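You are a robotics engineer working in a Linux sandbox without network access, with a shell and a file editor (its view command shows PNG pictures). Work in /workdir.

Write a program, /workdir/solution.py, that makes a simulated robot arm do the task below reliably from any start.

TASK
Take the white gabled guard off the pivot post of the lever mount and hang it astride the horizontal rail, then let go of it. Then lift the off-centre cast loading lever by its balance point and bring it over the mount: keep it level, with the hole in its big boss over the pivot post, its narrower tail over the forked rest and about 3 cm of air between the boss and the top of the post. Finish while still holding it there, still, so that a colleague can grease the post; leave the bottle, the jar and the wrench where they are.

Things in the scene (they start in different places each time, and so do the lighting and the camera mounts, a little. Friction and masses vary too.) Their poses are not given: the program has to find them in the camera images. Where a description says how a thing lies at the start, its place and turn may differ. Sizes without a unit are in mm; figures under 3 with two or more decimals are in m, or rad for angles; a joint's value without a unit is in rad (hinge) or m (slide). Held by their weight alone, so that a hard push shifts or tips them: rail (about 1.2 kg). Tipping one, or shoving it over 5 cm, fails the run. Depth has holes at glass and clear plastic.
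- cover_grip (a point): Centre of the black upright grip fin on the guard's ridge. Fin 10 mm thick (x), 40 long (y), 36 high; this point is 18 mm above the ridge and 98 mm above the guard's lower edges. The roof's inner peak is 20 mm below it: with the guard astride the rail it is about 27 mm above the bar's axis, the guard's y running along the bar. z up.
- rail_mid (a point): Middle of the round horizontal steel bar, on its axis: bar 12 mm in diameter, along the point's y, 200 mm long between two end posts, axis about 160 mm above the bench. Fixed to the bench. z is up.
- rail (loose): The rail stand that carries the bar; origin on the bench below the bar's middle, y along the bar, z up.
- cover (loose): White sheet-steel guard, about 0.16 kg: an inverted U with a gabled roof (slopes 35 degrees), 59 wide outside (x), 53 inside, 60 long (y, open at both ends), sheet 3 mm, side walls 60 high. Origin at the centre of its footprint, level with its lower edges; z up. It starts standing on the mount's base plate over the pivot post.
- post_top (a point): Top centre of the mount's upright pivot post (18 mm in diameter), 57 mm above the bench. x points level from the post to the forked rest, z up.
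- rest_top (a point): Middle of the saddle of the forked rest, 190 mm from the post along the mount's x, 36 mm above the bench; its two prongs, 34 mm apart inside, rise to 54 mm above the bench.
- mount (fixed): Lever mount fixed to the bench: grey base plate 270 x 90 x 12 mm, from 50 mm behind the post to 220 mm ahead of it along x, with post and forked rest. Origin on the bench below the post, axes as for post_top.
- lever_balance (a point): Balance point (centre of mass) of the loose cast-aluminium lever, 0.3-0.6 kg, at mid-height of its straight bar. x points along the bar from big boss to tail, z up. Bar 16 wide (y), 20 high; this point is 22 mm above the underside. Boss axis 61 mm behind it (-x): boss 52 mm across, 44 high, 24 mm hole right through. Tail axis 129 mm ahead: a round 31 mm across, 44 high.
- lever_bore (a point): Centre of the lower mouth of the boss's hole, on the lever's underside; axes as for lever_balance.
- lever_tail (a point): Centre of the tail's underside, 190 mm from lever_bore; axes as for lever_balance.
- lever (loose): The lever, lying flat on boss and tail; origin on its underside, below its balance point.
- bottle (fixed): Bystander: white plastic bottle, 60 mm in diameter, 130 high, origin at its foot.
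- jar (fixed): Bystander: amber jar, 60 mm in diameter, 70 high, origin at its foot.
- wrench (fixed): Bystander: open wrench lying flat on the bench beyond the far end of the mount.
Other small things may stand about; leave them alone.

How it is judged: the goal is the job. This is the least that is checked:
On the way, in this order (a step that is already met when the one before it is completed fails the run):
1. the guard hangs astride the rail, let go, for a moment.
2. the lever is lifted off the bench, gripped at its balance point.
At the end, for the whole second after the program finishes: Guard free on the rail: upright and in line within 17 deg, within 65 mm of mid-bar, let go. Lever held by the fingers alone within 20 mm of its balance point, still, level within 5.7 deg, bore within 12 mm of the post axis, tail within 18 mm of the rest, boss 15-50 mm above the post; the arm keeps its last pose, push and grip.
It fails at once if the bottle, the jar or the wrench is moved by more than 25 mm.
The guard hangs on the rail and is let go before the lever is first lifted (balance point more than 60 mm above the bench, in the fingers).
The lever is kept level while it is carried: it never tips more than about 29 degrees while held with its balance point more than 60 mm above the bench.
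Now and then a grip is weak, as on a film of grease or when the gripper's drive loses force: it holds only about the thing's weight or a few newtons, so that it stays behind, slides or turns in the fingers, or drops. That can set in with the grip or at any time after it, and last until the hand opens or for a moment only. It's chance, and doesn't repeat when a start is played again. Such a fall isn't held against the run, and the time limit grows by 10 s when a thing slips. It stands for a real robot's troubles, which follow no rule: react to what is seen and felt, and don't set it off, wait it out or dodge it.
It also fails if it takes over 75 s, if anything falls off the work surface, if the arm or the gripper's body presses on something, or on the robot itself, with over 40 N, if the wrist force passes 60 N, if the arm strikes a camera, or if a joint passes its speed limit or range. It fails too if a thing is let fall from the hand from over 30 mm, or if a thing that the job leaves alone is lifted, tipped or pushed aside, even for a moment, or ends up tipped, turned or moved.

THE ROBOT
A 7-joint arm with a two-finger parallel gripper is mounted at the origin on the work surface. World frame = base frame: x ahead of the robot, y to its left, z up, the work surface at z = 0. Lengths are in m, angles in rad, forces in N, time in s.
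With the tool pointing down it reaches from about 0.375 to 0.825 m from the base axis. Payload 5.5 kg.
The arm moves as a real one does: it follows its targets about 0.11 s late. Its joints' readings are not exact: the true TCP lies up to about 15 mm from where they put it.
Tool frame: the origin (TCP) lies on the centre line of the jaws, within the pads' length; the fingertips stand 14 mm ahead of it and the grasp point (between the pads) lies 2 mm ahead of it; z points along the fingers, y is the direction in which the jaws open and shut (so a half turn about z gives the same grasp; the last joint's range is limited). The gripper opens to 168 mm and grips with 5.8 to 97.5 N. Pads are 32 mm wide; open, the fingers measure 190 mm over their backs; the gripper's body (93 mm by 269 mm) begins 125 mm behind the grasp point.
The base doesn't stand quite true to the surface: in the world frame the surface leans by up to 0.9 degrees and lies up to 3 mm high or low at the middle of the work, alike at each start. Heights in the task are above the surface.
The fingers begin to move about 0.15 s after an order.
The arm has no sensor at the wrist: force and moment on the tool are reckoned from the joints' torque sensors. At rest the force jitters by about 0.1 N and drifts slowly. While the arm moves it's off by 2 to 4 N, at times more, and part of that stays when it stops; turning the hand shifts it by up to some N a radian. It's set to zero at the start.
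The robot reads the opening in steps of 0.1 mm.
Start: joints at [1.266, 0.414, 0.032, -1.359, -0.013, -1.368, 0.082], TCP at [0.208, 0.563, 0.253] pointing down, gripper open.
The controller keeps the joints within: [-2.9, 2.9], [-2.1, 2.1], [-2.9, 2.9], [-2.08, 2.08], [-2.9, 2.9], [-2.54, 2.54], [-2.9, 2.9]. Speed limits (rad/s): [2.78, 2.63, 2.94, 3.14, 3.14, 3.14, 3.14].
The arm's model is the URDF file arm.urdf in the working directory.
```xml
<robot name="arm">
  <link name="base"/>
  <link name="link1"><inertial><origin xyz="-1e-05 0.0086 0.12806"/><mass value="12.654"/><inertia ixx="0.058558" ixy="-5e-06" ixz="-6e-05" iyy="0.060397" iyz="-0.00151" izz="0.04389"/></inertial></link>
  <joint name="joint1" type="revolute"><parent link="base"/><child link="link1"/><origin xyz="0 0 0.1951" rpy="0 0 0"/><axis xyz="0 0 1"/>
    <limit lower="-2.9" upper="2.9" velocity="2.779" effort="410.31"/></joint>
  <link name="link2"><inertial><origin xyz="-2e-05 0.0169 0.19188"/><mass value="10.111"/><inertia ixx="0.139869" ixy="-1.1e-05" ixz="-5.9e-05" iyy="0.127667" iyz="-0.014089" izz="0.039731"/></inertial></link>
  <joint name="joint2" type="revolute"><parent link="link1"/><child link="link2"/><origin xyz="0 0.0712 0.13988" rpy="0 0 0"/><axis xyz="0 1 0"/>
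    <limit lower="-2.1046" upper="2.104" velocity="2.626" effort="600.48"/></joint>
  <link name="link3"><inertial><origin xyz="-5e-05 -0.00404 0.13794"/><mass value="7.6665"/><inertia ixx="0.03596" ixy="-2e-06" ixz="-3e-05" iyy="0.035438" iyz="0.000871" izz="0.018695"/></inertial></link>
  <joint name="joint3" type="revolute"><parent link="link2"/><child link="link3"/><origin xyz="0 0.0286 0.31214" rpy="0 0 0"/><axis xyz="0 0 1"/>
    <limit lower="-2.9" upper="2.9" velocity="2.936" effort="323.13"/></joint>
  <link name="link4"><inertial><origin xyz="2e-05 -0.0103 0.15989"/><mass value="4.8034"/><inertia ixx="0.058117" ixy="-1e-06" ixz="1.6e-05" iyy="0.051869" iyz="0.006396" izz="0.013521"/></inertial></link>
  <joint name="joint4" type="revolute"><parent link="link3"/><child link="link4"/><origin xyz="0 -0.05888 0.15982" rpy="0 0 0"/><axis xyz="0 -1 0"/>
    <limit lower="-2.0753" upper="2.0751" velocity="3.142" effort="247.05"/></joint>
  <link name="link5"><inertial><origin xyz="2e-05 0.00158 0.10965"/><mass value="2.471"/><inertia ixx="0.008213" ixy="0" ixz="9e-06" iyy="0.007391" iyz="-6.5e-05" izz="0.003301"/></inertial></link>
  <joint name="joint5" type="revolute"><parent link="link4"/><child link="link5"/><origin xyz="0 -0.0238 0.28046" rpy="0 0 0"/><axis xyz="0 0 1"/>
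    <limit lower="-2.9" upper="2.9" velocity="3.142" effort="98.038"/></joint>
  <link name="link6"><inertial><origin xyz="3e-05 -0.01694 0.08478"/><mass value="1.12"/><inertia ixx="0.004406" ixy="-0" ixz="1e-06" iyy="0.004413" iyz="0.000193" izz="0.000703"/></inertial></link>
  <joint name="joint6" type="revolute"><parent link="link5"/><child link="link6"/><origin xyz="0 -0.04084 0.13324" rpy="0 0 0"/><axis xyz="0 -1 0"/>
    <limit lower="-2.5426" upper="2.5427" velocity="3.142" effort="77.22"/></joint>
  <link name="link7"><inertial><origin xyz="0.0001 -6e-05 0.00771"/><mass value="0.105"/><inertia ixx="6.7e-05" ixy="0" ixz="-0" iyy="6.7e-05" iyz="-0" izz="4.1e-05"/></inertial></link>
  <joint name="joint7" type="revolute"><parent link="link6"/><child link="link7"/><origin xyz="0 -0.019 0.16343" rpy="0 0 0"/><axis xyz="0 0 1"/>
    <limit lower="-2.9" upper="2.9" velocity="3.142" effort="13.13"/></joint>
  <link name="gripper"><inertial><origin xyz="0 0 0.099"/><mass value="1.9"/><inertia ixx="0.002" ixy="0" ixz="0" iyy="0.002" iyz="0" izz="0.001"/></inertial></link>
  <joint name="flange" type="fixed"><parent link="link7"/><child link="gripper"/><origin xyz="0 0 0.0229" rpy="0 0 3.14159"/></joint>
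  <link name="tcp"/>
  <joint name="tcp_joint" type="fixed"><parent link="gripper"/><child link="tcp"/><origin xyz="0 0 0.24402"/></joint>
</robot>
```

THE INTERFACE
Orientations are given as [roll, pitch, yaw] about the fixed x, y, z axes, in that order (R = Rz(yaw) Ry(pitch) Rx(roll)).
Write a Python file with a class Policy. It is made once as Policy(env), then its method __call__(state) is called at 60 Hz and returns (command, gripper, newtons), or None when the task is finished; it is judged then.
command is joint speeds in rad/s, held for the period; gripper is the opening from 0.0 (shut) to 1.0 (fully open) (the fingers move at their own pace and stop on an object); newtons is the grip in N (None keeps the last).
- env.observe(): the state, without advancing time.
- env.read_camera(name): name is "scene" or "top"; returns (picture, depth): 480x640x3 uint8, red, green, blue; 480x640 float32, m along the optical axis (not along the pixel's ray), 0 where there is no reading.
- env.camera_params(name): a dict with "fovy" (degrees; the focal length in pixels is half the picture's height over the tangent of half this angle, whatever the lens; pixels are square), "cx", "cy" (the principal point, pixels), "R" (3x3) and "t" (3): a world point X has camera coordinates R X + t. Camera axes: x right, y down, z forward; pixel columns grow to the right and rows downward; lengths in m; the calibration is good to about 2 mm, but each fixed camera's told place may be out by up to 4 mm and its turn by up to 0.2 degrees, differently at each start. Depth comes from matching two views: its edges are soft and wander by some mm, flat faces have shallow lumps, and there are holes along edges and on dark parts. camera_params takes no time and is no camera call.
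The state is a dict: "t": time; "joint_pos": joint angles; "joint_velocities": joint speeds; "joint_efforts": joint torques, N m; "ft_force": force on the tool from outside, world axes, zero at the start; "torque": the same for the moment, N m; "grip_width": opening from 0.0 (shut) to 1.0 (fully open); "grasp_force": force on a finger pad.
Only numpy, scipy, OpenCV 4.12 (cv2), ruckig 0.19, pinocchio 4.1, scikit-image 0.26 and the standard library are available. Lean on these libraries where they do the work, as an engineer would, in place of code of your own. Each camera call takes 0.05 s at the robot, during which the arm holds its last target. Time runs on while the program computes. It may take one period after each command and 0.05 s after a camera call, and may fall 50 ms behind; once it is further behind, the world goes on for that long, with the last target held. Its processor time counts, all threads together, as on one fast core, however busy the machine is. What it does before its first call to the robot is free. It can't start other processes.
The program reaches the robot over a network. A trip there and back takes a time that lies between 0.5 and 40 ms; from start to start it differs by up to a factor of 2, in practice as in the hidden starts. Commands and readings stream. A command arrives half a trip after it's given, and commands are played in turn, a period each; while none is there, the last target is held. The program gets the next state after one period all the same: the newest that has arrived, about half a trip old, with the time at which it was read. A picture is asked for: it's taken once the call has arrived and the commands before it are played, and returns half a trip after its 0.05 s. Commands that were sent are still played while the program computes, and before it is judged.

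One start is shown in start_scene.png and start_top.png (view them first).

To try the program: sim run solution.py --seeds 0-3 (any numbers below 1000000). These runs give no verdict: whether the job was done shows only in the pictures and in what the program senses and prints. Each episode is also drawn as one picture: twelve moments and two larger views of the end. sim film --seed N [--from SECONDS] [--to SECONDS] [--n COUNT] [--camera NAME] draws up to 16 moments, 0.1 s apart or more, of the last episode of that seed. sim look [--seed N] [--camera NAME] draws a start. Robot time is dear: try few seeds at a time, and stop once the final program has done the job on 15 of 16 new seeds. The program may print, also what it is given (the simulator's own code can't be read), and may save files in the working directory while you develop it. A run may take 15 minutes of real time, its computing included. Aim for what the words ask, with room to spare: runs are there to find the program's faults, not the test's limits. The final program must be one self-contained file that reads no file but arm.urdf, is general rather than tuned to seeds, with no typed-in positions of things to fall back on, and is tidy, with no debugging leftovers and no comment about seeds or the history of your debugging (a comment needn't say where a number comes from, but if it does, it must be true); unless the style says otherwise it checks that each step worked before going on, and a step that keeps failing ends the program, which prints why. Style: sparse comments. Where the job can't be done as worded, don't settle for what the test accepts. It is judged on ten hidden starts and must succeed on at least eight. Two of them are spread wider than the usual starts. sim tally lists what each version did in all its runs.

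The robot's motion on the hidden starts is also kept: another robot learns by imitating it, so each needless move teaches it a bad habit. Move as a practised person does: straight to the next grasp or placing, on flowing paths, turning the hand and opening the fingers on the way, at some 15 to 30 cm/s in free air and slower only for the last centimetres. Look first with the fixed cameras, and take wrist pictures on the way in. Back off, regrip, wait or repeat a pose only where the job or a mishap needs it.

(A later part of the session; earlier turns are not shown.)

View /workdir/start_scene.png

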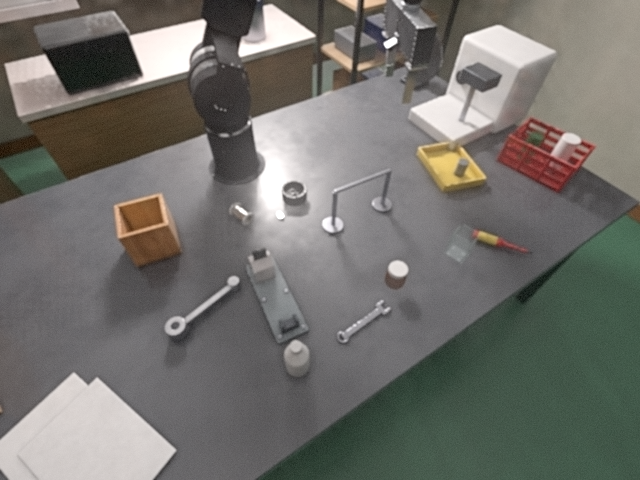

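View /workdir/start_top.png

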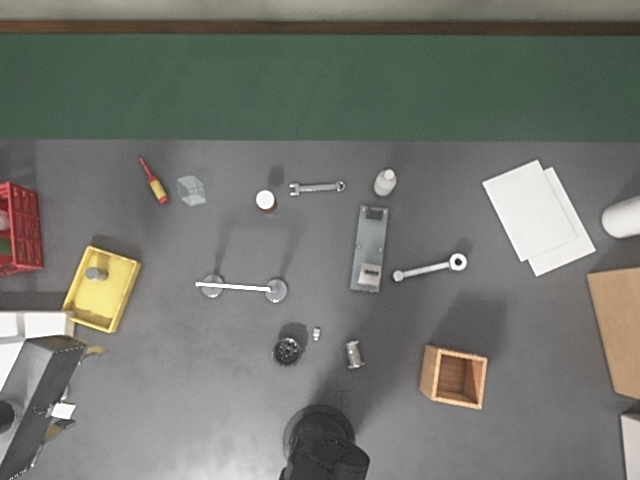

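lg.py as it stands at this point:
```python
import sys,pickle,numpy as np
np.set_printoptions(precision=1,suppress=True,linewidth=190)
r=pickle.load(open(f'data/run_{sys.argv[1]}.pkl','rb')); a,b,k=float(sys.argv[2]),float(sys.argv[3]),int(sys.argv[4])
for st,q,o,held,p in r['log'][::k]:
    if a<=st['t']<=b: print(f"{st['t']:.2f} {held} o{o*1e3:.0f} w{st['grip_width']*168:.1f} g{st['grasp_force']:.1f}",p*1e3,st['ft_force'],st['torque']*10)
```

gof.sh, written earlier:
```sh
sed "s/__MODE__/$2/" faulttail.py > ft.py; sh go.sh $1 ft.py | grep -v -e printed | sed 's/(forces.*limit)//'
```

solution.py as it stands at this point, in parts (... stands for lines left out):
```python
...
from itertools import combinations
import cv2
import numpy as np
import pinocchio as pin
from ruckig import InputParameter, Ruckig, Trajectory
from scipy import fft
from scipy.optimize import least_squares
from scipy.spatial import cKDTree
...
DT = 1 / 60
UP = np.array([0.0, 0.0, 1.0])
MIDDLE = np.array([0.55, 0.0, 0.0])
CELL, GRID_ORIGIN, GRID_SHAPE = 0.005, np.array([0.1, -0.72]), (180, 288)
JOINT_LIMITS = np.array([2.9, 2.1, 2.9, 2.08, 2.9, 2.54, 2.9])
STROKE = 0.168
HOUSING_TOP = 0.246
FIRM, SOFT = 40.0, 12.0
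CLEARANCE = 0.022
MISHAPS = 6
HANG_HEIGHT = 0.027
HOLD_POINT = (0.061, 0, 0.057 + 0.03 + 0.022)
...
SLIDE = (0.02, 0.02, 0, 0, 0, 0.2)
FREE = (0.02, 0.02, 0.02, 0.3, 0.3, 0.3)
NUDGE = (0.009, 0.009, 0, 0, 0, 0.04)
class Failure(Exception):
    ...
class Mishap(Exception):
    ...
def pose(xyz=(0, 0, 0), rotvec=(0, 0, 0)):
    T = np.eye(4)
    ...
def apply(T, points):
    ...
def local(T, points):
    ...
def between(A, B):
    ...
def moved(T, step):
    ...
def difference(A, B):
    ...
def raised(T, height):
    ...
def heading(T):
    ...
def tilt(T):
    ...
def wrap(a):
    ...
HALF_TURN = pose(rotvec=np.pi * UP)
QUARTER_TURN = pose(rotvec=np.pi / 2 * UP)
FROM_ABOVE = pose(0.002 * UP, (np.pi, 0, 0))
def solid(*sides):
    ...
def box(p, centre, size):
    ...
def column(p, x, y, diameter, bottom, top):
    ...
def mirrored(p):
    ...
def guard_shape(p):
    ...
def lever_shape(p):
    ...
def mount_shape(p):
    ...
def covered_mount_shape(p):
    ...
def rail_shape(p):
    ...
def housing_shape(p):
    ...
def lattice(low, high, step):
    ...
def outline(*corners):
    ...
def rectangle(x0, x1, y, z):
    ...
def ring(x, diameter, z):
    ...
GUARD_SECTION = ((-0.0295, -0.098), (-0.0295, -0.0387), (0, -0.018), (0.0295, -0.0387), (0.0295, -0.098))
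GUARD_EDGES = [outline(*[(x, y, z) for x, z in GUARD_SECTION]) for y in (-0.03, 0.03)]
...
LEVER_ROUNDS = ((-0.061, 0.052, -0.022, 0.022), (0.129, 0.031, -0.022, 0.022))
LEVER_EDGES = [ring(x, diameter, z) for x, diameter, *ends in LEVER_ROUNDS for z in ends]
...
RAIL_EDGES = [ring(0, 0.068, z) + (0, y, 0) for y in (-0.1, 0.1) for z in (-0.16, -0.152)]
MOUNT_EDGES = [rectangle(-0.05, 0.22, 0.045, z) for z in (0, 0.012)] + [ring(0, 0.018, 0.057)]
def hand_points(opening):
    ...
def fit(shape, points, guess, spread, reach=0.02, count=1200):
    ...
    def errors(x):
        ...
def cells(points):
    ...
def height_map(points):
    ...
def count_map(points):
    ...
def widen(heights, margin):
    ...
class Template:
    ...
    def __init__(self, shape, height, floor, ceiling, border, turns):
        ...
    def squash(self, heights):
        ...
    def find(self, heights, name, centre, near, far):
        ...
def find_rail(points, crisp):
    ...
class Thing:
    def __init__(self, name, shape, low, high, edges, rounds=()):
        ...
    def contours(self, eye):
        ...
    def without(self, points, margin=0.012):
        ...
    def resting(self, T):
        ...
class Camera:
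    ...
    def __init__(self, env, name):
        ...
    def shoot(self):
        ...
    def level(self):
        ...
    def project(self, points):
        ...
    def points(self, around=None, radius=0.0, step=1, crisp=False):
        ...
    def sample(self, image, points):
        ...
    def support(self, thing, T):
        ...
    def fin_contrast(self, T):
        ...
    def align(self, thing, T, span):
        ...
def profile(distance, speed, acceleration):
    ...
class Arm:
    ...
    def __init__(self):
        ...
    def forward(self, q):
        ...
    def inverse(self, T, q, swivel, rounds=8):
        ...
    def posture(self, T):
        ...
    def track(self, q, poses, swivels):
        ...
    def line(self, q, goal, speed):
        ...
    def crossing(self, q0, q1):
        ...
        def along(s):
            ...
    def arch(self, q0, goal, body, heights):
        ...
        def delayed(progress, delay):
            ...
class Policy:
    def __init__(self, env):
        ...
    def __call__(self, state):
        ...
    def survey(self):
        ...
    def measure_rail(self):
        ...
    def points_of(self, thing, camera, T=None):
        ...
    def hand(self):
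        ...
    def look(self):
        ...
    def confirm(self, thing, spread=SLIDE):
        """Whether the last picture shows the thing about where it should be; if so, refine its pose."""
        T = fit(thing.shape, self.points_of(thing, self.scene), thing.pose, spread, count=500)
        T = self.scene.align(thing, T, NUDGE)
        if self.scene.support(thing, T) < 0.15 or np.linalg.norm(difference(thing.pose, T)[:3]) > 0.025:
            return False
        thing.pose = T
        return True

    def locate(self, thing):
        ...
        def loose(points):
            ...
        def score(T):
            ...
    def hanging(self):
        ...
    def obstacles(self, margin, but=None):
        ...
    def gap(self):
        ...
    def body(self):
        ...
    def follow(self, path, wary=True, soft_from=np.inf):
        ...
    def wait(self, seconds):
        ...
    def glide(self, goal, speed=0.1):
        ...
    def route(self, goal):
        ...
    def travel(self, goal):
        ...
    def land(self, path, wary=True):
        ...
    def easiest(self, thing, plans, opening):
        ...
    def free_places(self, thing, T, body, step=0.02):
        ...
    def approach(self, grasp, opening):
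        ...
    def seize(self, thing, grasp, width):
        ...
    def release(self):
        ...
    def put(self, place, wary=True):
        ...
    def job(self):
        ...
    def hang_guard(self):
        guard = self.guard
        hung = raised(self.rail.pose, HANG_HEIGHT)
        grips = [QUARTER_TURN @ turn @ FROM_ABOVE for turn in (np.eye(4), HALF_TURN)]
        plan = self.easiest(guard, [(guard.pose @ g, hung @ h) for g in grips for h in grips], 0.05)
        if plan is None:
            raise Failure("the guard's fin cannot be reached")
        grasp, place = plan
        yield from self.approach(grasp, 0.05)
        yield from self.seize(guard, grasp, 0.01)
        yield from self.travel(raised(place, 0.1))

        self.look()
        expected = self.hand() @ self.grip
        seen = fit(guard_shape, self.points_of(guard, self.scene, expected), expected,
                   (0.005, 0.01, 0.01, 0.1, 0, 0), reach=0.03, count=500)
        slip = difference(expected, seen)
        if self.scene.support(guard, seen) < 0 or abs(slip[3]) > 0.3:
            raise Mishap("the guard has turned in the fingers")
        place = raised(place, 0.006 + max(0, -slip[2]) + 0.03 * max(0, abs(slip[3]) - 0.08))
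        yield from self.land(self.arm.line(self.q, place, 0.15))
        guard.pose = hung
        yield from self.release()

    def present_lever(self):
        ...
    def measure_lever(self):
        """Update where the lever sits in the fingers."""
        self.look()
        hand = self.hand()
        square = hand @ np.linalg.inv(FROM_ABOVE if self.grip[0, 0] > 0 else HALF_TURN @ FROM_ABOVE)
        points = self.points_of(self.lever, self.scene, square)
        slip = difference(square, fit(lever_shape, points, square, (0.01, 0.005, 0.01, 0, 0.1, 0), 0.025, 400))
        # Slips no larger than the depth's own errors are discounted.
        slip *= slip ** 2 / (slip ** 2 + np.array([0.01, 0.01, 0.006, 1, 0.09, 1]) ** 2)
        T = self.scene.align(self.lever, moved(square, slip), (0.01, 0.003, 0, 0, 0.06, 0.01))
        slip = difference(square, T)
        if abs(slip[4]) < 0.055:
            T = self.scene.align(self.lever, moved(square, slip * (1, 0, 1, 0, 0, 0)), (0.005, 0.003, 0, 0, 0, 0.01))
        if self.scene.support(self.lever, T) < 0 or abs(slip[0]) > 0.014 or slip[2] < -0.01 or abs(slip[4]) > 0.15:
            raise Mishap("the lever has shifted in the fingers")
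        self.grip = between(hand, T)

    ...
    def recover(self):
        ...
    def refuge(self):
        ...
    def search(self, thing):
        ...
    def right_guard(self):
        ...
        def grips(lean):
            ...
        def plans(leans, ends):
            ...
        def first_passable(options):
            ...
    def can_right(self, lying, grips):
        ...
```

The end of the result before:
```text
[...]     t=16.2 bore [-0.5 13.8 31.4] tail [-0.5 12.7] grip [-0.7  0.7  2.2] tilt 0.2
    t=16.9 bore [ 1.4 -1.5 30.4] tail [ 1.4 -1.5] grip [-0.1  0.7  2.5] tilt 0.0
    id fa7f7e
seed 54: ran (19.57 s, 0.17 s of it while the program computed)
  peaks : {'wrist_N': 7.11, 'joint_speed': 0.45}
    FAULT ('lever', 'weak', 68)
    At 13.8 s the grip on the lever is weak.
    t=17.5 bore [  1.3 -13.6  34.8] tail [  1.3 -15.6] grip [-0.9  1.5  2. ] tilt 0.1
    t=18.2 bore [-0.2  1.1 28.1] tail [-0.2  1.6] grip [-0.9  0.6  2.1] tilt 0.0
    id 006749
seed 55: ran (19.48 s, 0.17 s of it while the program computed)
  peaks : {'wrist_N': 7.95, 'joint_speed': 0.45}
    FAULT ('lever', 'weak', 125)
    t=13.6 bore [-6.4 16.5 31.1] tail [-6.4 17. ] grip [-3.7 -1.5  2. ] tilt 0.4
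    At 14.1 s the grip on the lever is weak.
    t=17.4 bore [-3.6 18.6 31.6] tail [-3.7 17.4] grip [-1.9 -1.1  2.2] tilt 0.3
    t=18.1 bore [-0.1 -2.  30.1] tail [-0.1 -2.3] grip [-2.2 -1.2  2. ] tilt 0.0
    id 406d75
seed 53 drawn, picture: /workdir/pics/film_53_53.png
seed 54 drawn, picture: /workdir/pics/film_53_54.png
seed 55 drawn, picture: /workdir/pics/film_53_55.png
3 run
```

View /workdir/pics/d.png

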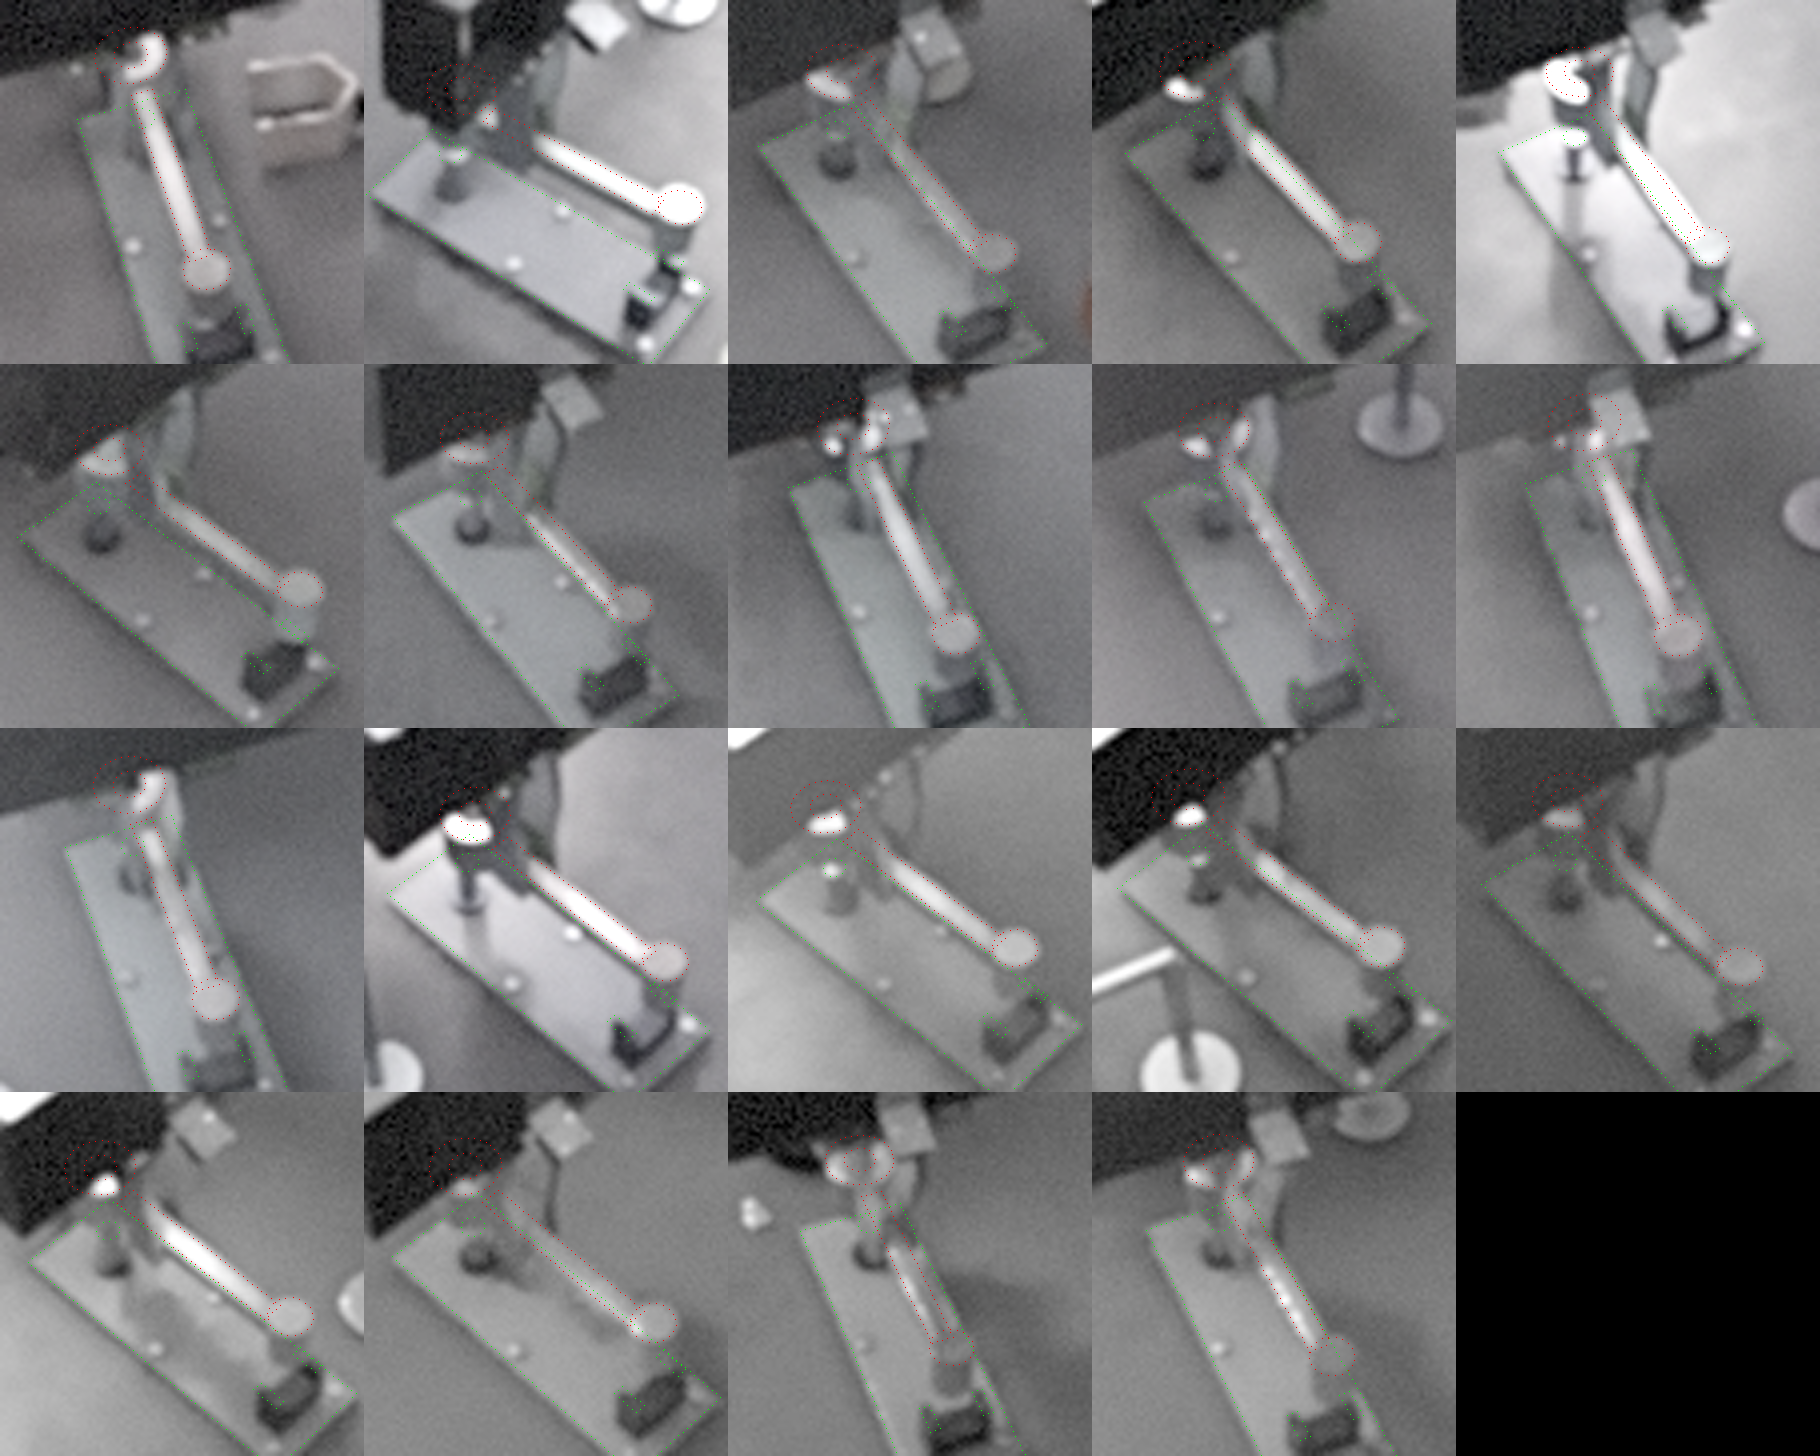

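```bash
cd /workdir; python3 - <<'E'
s=open('solution.py').read()
def rep(a,b):
    global s
    assert s.count(a)==1,a
    s=s.replace(a,b)
rep("self.scene.support(thing, T) < 0.15 or","self.scene.support(thing, T) < 0.03 or")
rep("self.scene.support(guard, seen) < 0 or","self.scene.support(guard, seen) < -0.2 or")
rep("        if self.scene.support(self.lever, T) < 0 or abs(slip[0]) > 0.014 or slip[2] < -0.01 or abs(slip[4]) > 0.15:","        if self.scene.support(self.lever, T) < -0.2 or (abs(slip[[0, 2, 4]]) > (0.014, 0.01, 0.15)).any():")
open('solution.py','w').write(s)
E
mv data/run_* data/r2/; sh gof.sh 56-61 "('guard','drop',25,80)"; sh gof.sh 62-65 "('lever','drop',40,130)"
```

```text
seed 56: ran (17.0 s, 0.97 s of it while the program computed)
  peaks : {'wrist_N': 6.66, 'joint_speed': 0.32}
    FAULT ('guard', 'drop', 40)
    At 5.3 s the guard slipped out.
    found guard [ 0.641 -0.11   0.012] 113.0
    Stopped: the fallen guard cannot be reached.
    id 8a8d70
seed 57: stopped at 75.00 s: out of time (75.0 s, 4.42 s of it while the program computed)
  peaks : {'wrist_N': 8.67, 'joint_speed': 0.45}
    FAULT ('guard', 'drop', 55)
    At 5.6 s the guard slipped out.
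    found guard [ 0.431 -0.167  0.028] 91.0
    At 20.4 s the fingers did not close squarely on the guard.
    found guard [ 0.354 -0.111  0.021] 107.0
    At 41.0 s the fingers did not close squarely on the guard.
    found guard [ 0.419 -0.092  0.022] 107.0
seed 58: ran (63.76 s, 3.19 s of it while the program computed)
  peaks : {'wrist_N': 16.55, 'joint_speed': 0.34}
    FAULT ('guard', 'drop', 32)
    At 5.1 s the guard slipped out.
    found guard [ 0.404 -0.111  0.026] 92.0
    At 23.2 s the fingers did not close squarely on the guard.
    found guard [ 0.47  -0.132  0.017] 109.0
    At 44.1 s the fingers did not close squarely on the guard.
    found guard [0.499 0.213 0.014] 112.0
    At 58.9 s the fingers did not close squarely on the guard.
    found guard [0.531 0.232 0.028] 90.0
    Stopped: the fallen guard cannot be reached.
    id e395d5
seed 59: stopped at 75.00 s: out of time (75.0 s, 6.12 s of it while the program computed)
  peaks : {'wrist_N': 16.42, 'joint_speed': 0.44}
    FAULT ('guard', 'drop', 49)
    At 5.5 s the guard slipped out.
    found guard [0.655 0.163 0.014] 112.0
    At 27.1 s the fingers did not close squarely on the guard.
    found guard [0.676 0.165 0.013] 111.0
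    At 35.0 s the fingers did not close squarely on the guard.
    found guard [0.676 0.17  0.014] 111.0
    At 43.2 s the fingers did not close squarely on the guard.
    found guard [0.676 0.169 0.013] 111.0
    At 51.4 s the fingers did not close squarely on the guard.
    found guard [0.679 0.176 0.013] 111.0
    At 59.6 s the fingers did not close squarely on the guard.
    found guard [0.679 0.189 0.012] 113.0
seed 60: stopped at 75.00 s: out of time (75.0 s, 3.38 s of it while the program computed)
  peaks : {'wrist_N': 11.55, 'joint_speed': 0.34}
    FAULT ('guard', 'drop', 73)
    At 6.3 s the guard slipped out.
    found guard [0.661 0.066 0.028] 90.0
    At 19.4 s the fingers did not close squarely on the guard.
    found guard [0.631 0.069 0.012] 112.0
    At 41.7 s the fingers did not close squarely on the guard.
    found guard [0.653 0.085 0.027] 92.0
    At 57.9 s the fingers did not close squarely on the guard.
    found guard [0.701 0.011 0.029] 90.0
    At 74.0 s the fingers did not close squarely on the guard.
seed 61: stopped at 85.00 s: out of time (85.0 s, 4.05 s of it while the program computed)
  peaks : {'wrist_N': 21.54, 'joint_speed': 0.45}
    FAULT ('guard', 'drop', 42)
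    At 5.0 s the guard slipped out.
    found guard [0.597 0.118 0.033] 106.0
    At 20.4 s the fingers did not close squarely on the guard.
    found guard [0.63  0.045 0.013] 113.0
    At 43.8 s the fingers did not close squarely on the guard.
    found guard [0.633 0.019 0.012] 114.0
    At 57.7 s the fingers did not close squarely on the guard.
    found guard [ 0.504 -0.016  0.012] 113.0
    At 73.5 s the fingers did not close squarely on the guard.
    found guard [ 0.538 -0.07   0.013] 112.0
seed 56 drawn, picture: /workdir/pics/film_59_56.png
seed 57 drawn, picture: /workdir/pics/film_59_57.png
seed 58 drawn, picture: /workdir/pics/film_59_58.png
seed 59 drawn, picture: /workdir/pics/film_59_59.png
seed 60 drawn, picture: /workdir/pics/film_59_60.png
seed 61 drawn, picture: /workdir/pics/film_59_61.png
6 run
seed 62: ran (17.99 s, 0.35 s of it while the program computed)
  peaks : {'wrist_N': 8.22, 'joint_speed': 0.36}
    FAULT ('lever', 'drop', 87)
    At 13.6 s the lever slipped out.
    found lever [ 0.496 -0.009  0.022] 85.0
    Stopped: the lever lies on its side and cannot be lifted level.
    id 34e4c5
seed 63: ran (23.93 s, 0.31 s of it while the program computed)
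  peaks : {'wrist_N': 8.06, 'joint_speed': 0.46}
    FAULT ('lever', 'drop', 95)
    t=14.2 bore [-0.7 11.5 33.5] tail [-0.7 11. ] grip [1.8 1.  2. ] tilt 0.3
    At 14.5 s the lever slipped out.
    found lever [0.566 0.176 0.022] 0.0
    t=21.9 bore [ 0.8 11.6 32.3] tail [ 0.8 11.3] grip [-1.3  1.3  2. ] tilt 0.2
    t=22.6 bore [ 0.4  0.7 30.5] tail [0.4 0.5] grip [-1.3  0.6  2.1] tilt 0.1
    id 36b5f5
seed 64: ran (24.39 s, 0.32 s of it while the program computed)
  peaks : {'wrist_N': 8.81, 'joint_speed': 0.45}
    FAULT ('lever', 'drop', 72)
    t=14.1 bore [ 19.  -17.   27.5] tail [ 19.  -16.8] grip [9.7 1.7 7.3] tilt 0.2
    At 14.2 s the lever slipped out.
    found lever [ 0.474 -0.204  0.022] 0.0
    t=22.3 bore [  2.4 -14.4  33. ] tail [  2.4 -13.9] grip [-1.7 -0.3  1.4] tilt 0.4
    t=23.0 bore [-0.9  1.  30. ] tail [-0.9  0.9] grip [-2.2  0.2  2. ] tilt 0.0
    id 369f64
seed 65: ran (19.05 s, 0.34 s of it while the program computed)
  peaks : {'wrist_N': 7.99, 'joint_speed': 0.34}
    FAULT ('lever', 'drop', 118)
    t=14.3 bore [ 0.1 12.2 31.7] tail [ 0.1 12.1] grip [-0.9 -1.2  1.9] tilt 0.1
    At 14.6 s the lever slipped out.
    found lever [0.554 0.042 0.021] 85.0
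    Stopped: the lever lies on its side and cannot be lifted level.
    id 1e90d7
seed 62 drawn, picture: /workdir/pics/film_63_62.png
seed 63 drawn, picture: /workdir/pics/film_63_63.png
seed 64 drawn, picture: /workdir/pics/film_63_64.png
seed 65 drawn, picture: /workdir/pics/film_63_65.png
4 run
```

```bash
cd /workdir; python3 lg.py e395d5 9 24 15; sim film --seed 58 --from 10 --to 24 --n 16
```

```text
9.20 None o90 w89.3 g0.0 [424.4 388.5 282. ] [2.3 4.  0.8] [-1.5  4.3  3. ]
9.45 None o90 w90.0 g0.0 [449.6 304.7 282. ] [1.8 1.9 0.5] [-3.7 -2.8  2.2]
9.70 None o90 w90.0 g0.0 [459.9 226.3 282. ] [-2.1  0.3 -0.2] [-3.6 -8.6 -3. ]
9.95 None o90 w90.0 g0.0 [460.4 155.8 282. ] [-4.2  1.7  0.2] [ -9.  -10.9  -5.9]
10.20 None o90 w90.0 g0.0 [455.4  92.2 264.8] [-8.9  4.3  2.3] [-15.2 -14.7 -14.1]
10.45 None o90 w90.0 g0.0 [447.4  33.1 217.2] [-8.5  8.   2.2] [-23.7 -10.1 -15.9]
10.70 None o90 w90.0 g0.0 [436.7 -24.6 167.2] [-6.5  9.4  3.3] [-27.6  -3.  -15.6]
10.95 None o90 w90.0 g0.0 [424.7 -72.5 117.4] [-6.2 10.2  2.8] [-29.6   2.  -15.1]
11.20 None o90 w90.0 g0.0 [420.2 -87.3  85.2] [-4.9  9.4  4.3] [-29.1   9.8 -12.2]
11.51 None o90 w90.0 g0.0 [423.  -90.7  79.5] [-3.6 11.2  5.7] [-29.2   9.2 -13.2]
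11.76 None o90 w90.0 g0.0 [421.7 -89.2  60.6] [-3.5 10.3  6.8] [-27.6   8.7 -12.7]
12.01 None o90 w90.0 g0.0 [420.3 -87.5  39.6] [-3.5 12.1  3.2] [-29.5   7.6 -13.5]
12.26 None o0 w90.0 g0.0 [420.2 -87.4  38. ] [-4.6 11.1  4.1] [-28.4   6.6 -12.8]
12.51 guard o0 w60.0 g12.0 [420.2 -87.4  38. ] [-2.6 10.7  3.2] [-32.1   7.9 -15. ]
12.76 guard o0 w60.0 g12.0 [420.2 -87.5  56.1] [-2.3 11.3  0.2] [-34.9  11.  -14.8]
13.01 guard o0 w60.0 g12.0 [420.2 -88.3  91.4] [-3.3 12.1  3.3] [-31.3  10.6 -14. ]
13.26 guard o0 w60.0 g12.0 [420.2 -89.8  95.4] [-5.  11.3  2.4] [-29.8   8.5 -15.6]
13.51 guard o0 w60.0 g12.0 [420.1 -91.3  95.5] [-6.8 11.7  0.2] [-28.3   4.8 -18.6]
13.76 guard o0 w60.0 g12.0 [419.9 -92.9  95.5] [-7.1  9.7  0.2] [-24.8   5.4 -17.4]
14.01 guard o0 w60.0 g12.0 [419.7 -94.5  95.5] [-8.1  9.3 -1.2] [-22.5   3.5 -19. ]
14.26 guard o0 w60.0 g12.0 [419.4 -96.1  95.4] [-8.7  8.4 -2.8] [-19.1   1.6 -19.4]
14.51 guard o0 w60.0 g12.0 [419.1 -97.7  95.5] [-8.1  8.3 -3.1] [-17.9   2.5 -19.5]
14.76 guard o0 w60.0 g12.0 [418.6 -99.4  95.5] [-8.9  7.3 -4. ] [-15.3   1.7 -19.6]
15.01 guard o0 w60.0 g12.0 [ 418.2 -101.    95.5] [-6.2  5.5 -4. ] [-14.    3.7 -14.5]
15.26 guard o0 w60.0 g12.0 [ 417.6 -102.7   95.4] [-6.1  3.5 -4.7] [-11.8   3.7 -12.2]
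15.51 guard o0 w60.0 g12.0 [ 417.  -104.3   95.5] [-4.9  3.4 -6. ] [ -9.4   3.7 -10.1]
15.76 guard o0 w60.0 g12.0 [ 416.3 -106.    95.5] [-4.3  1.5 -5.6] [-8.9  4.7 -7.9]
16.01 guard o0 w60.0 g12.0 [ 415.6 -107.7   95.5] [-3.5  1.7 -4.1] [-11.9   6.1  -6.1]
16.26 guard o0 w60.0 g12.0 [ 415.1 -108.7   90.2] [-1.   1.  -4.8] [-9.9  7.6 -1.9]
16.51 guard o0 w60.0 g12.0 [ 415.1 -108.8   75.3] [-0.2  0.8 -3.7] [-12.6   8.4  -0.8]
16.76 None o95 w60.0 g12.0 [ 415.1 -108.8   75.1] [-1.   0.9 -3.9] [-11.6   7.6  -1.9]
17.01 None o95 w93.0 g0.0 [ 415.1 -108.8   75.1] [-1.2  1.4 -2.4] [-9.9  6.2 -2.2]
17.31 None o50 w92.5 g0.0 [ 415.1 -108.    80.8] [-1.6  1.3 -2.4] [-10.6   6.4  -2. ]
17.56 None o50 w59.9 g12.0 [ 415.1 -107.9  124.9] [-0.3  1.4 -5.1] [-11.9   9.3  -0.1]
17.81 None o50 w59.9 g12.0 [ 413.  -105.5  165.3] [-0.4 -0.1 -4.2] [-8.3  8.1 -0.6]
18.06 None o50 w59.9 g12.0 [403.9 -96.7 169.7] [-0.7  1.  -5. ] [-9.   7.  -1.3]
18.31 None o50 w58.6 g11.8 [392.8 -88.3 169.7] [-1.7  0.9 -4.6] [-9.7  4.6 -2.6]
18.56 None o50 w58.5 g11.8 [383.  -83.4 169.7] [-3.4  1.6 -5. ] [-9.4  1.5 -5.5]
18.81 None o50 w58.5 g11.9 [375.2 -81.4 169.7] [-3.5  0.1 -3.4] [-10.2  -0.3  -5.4]
19.06 None o50 w58.5 g11.9 [369.8 -81.8 169.7] [-3.8  1.3 -2.9] [-10.9  -2.2  -5.8]
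19.31 None o50 w58.6 g11.9 [367.1 -84.2 169.7] [-5.3  1.1 -4.2] [-8.  -5.5 -7.7]
19.56 None o50 w58.6 g11.9 [367.3 -87.9 169.7] [-6.5  3.2 -2.8] [-11.   -8.3  -9.6]
19.81 None o50 w58.6 g11.9 [370.5 -92.3 169.7] [-8.   1.4 -1.4] [ -9.3 -11.1 -10.3]
20.06 None o50 w58.6 g11.8 [376.7 -96.7 169.7] [-7.   3.8 -1.6] [-10.9 -11.6  -9.5]
20.31 None o50 w58.6 g11.8 [ 385.9 -100.6  169.7] [-8.   3.  -0.9] [ -9.1 -12.7  -9. ]
20.56 None o50 w58.6 g11.8 [ 397.8 -103.4  169.7] [-8.6  3.5  0.4] [ -9.2 -12.9  -8.6]
20.81 None o50 w58.6 g11.8 [ 410.4 -104.5  164.3] [-8.9  5.  -0.5] [ -8.5 -14.3  -8.7]
21.06 None o50 w58.6 g11.8 [ 415.5 -104.5  146.3] [-8.   6.4 -0.3] [ -9.9 -12.4  -8.8]
21.36 None o50 w58.6 g11.8 [ 415.  -104.3  148. ] [-8.7  4.8 -1.6] [ -7.2 -13.5  -7.6]
21.61 None o50 w58.6 g11.8 [ 415.3 -104.4  127.9] [-7.5  5.   0.7] [ -8.2 -11.1  -7.4]
21.86 None o50 w58.6 g11.8 [ 415.5 -104.5  104.2] [-8.1  4.9 -0.6] [ -8.  -11.8  -7.5]
22.11 None o0 w53.3 g0.0 [ 415.6 -104.5  100. ] [-7.9  4.5  0.4] [ -7.3 -10.5  -7. ]
22.36 None o0 w26.3 g0.0 [ 415.6 -104.5  100. ] [-7.4  4.3  1.3] [ -7.2 -10.4  -6.8]
22.61 None o0 w0.5 g0.0 [ 415.6 -104.5  100. ] [-7.5  4.6  1.3] [ -7.3 -10.4  -7. ]
22.86 None o0 w0.5 g0.0 [ 415.6 -104.5  100. ] [-8.6  4.   1.9] [ -6.5 -12.   -7.1]
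23.11 None o0 w0.5 g0.0 [ 415.6 -104.5  100. ] [-8.6  3.9  2. ] [ -6.5 -12.   -7. ]
23.36 None o50 w0.5 g0.0 [ 415.6 -104.5  100. ] [-8.5  3.8  1.9] [ -6.5 -11.8  -7. ]
23.61 None o50 w42.0 g0.0 [ 415.6 -104.5  100. ] [-8.6  3.9  1.9] [ -6.5 -11.9  -7. ]
23.86 None o50 w50.0 g0.0 [ 417.1 -102.5   97.2] [-8.5  4.5  1.9] [ -7.5 -11.7  -7.3]
picture: /workdir/pics/part_0_58.png
```

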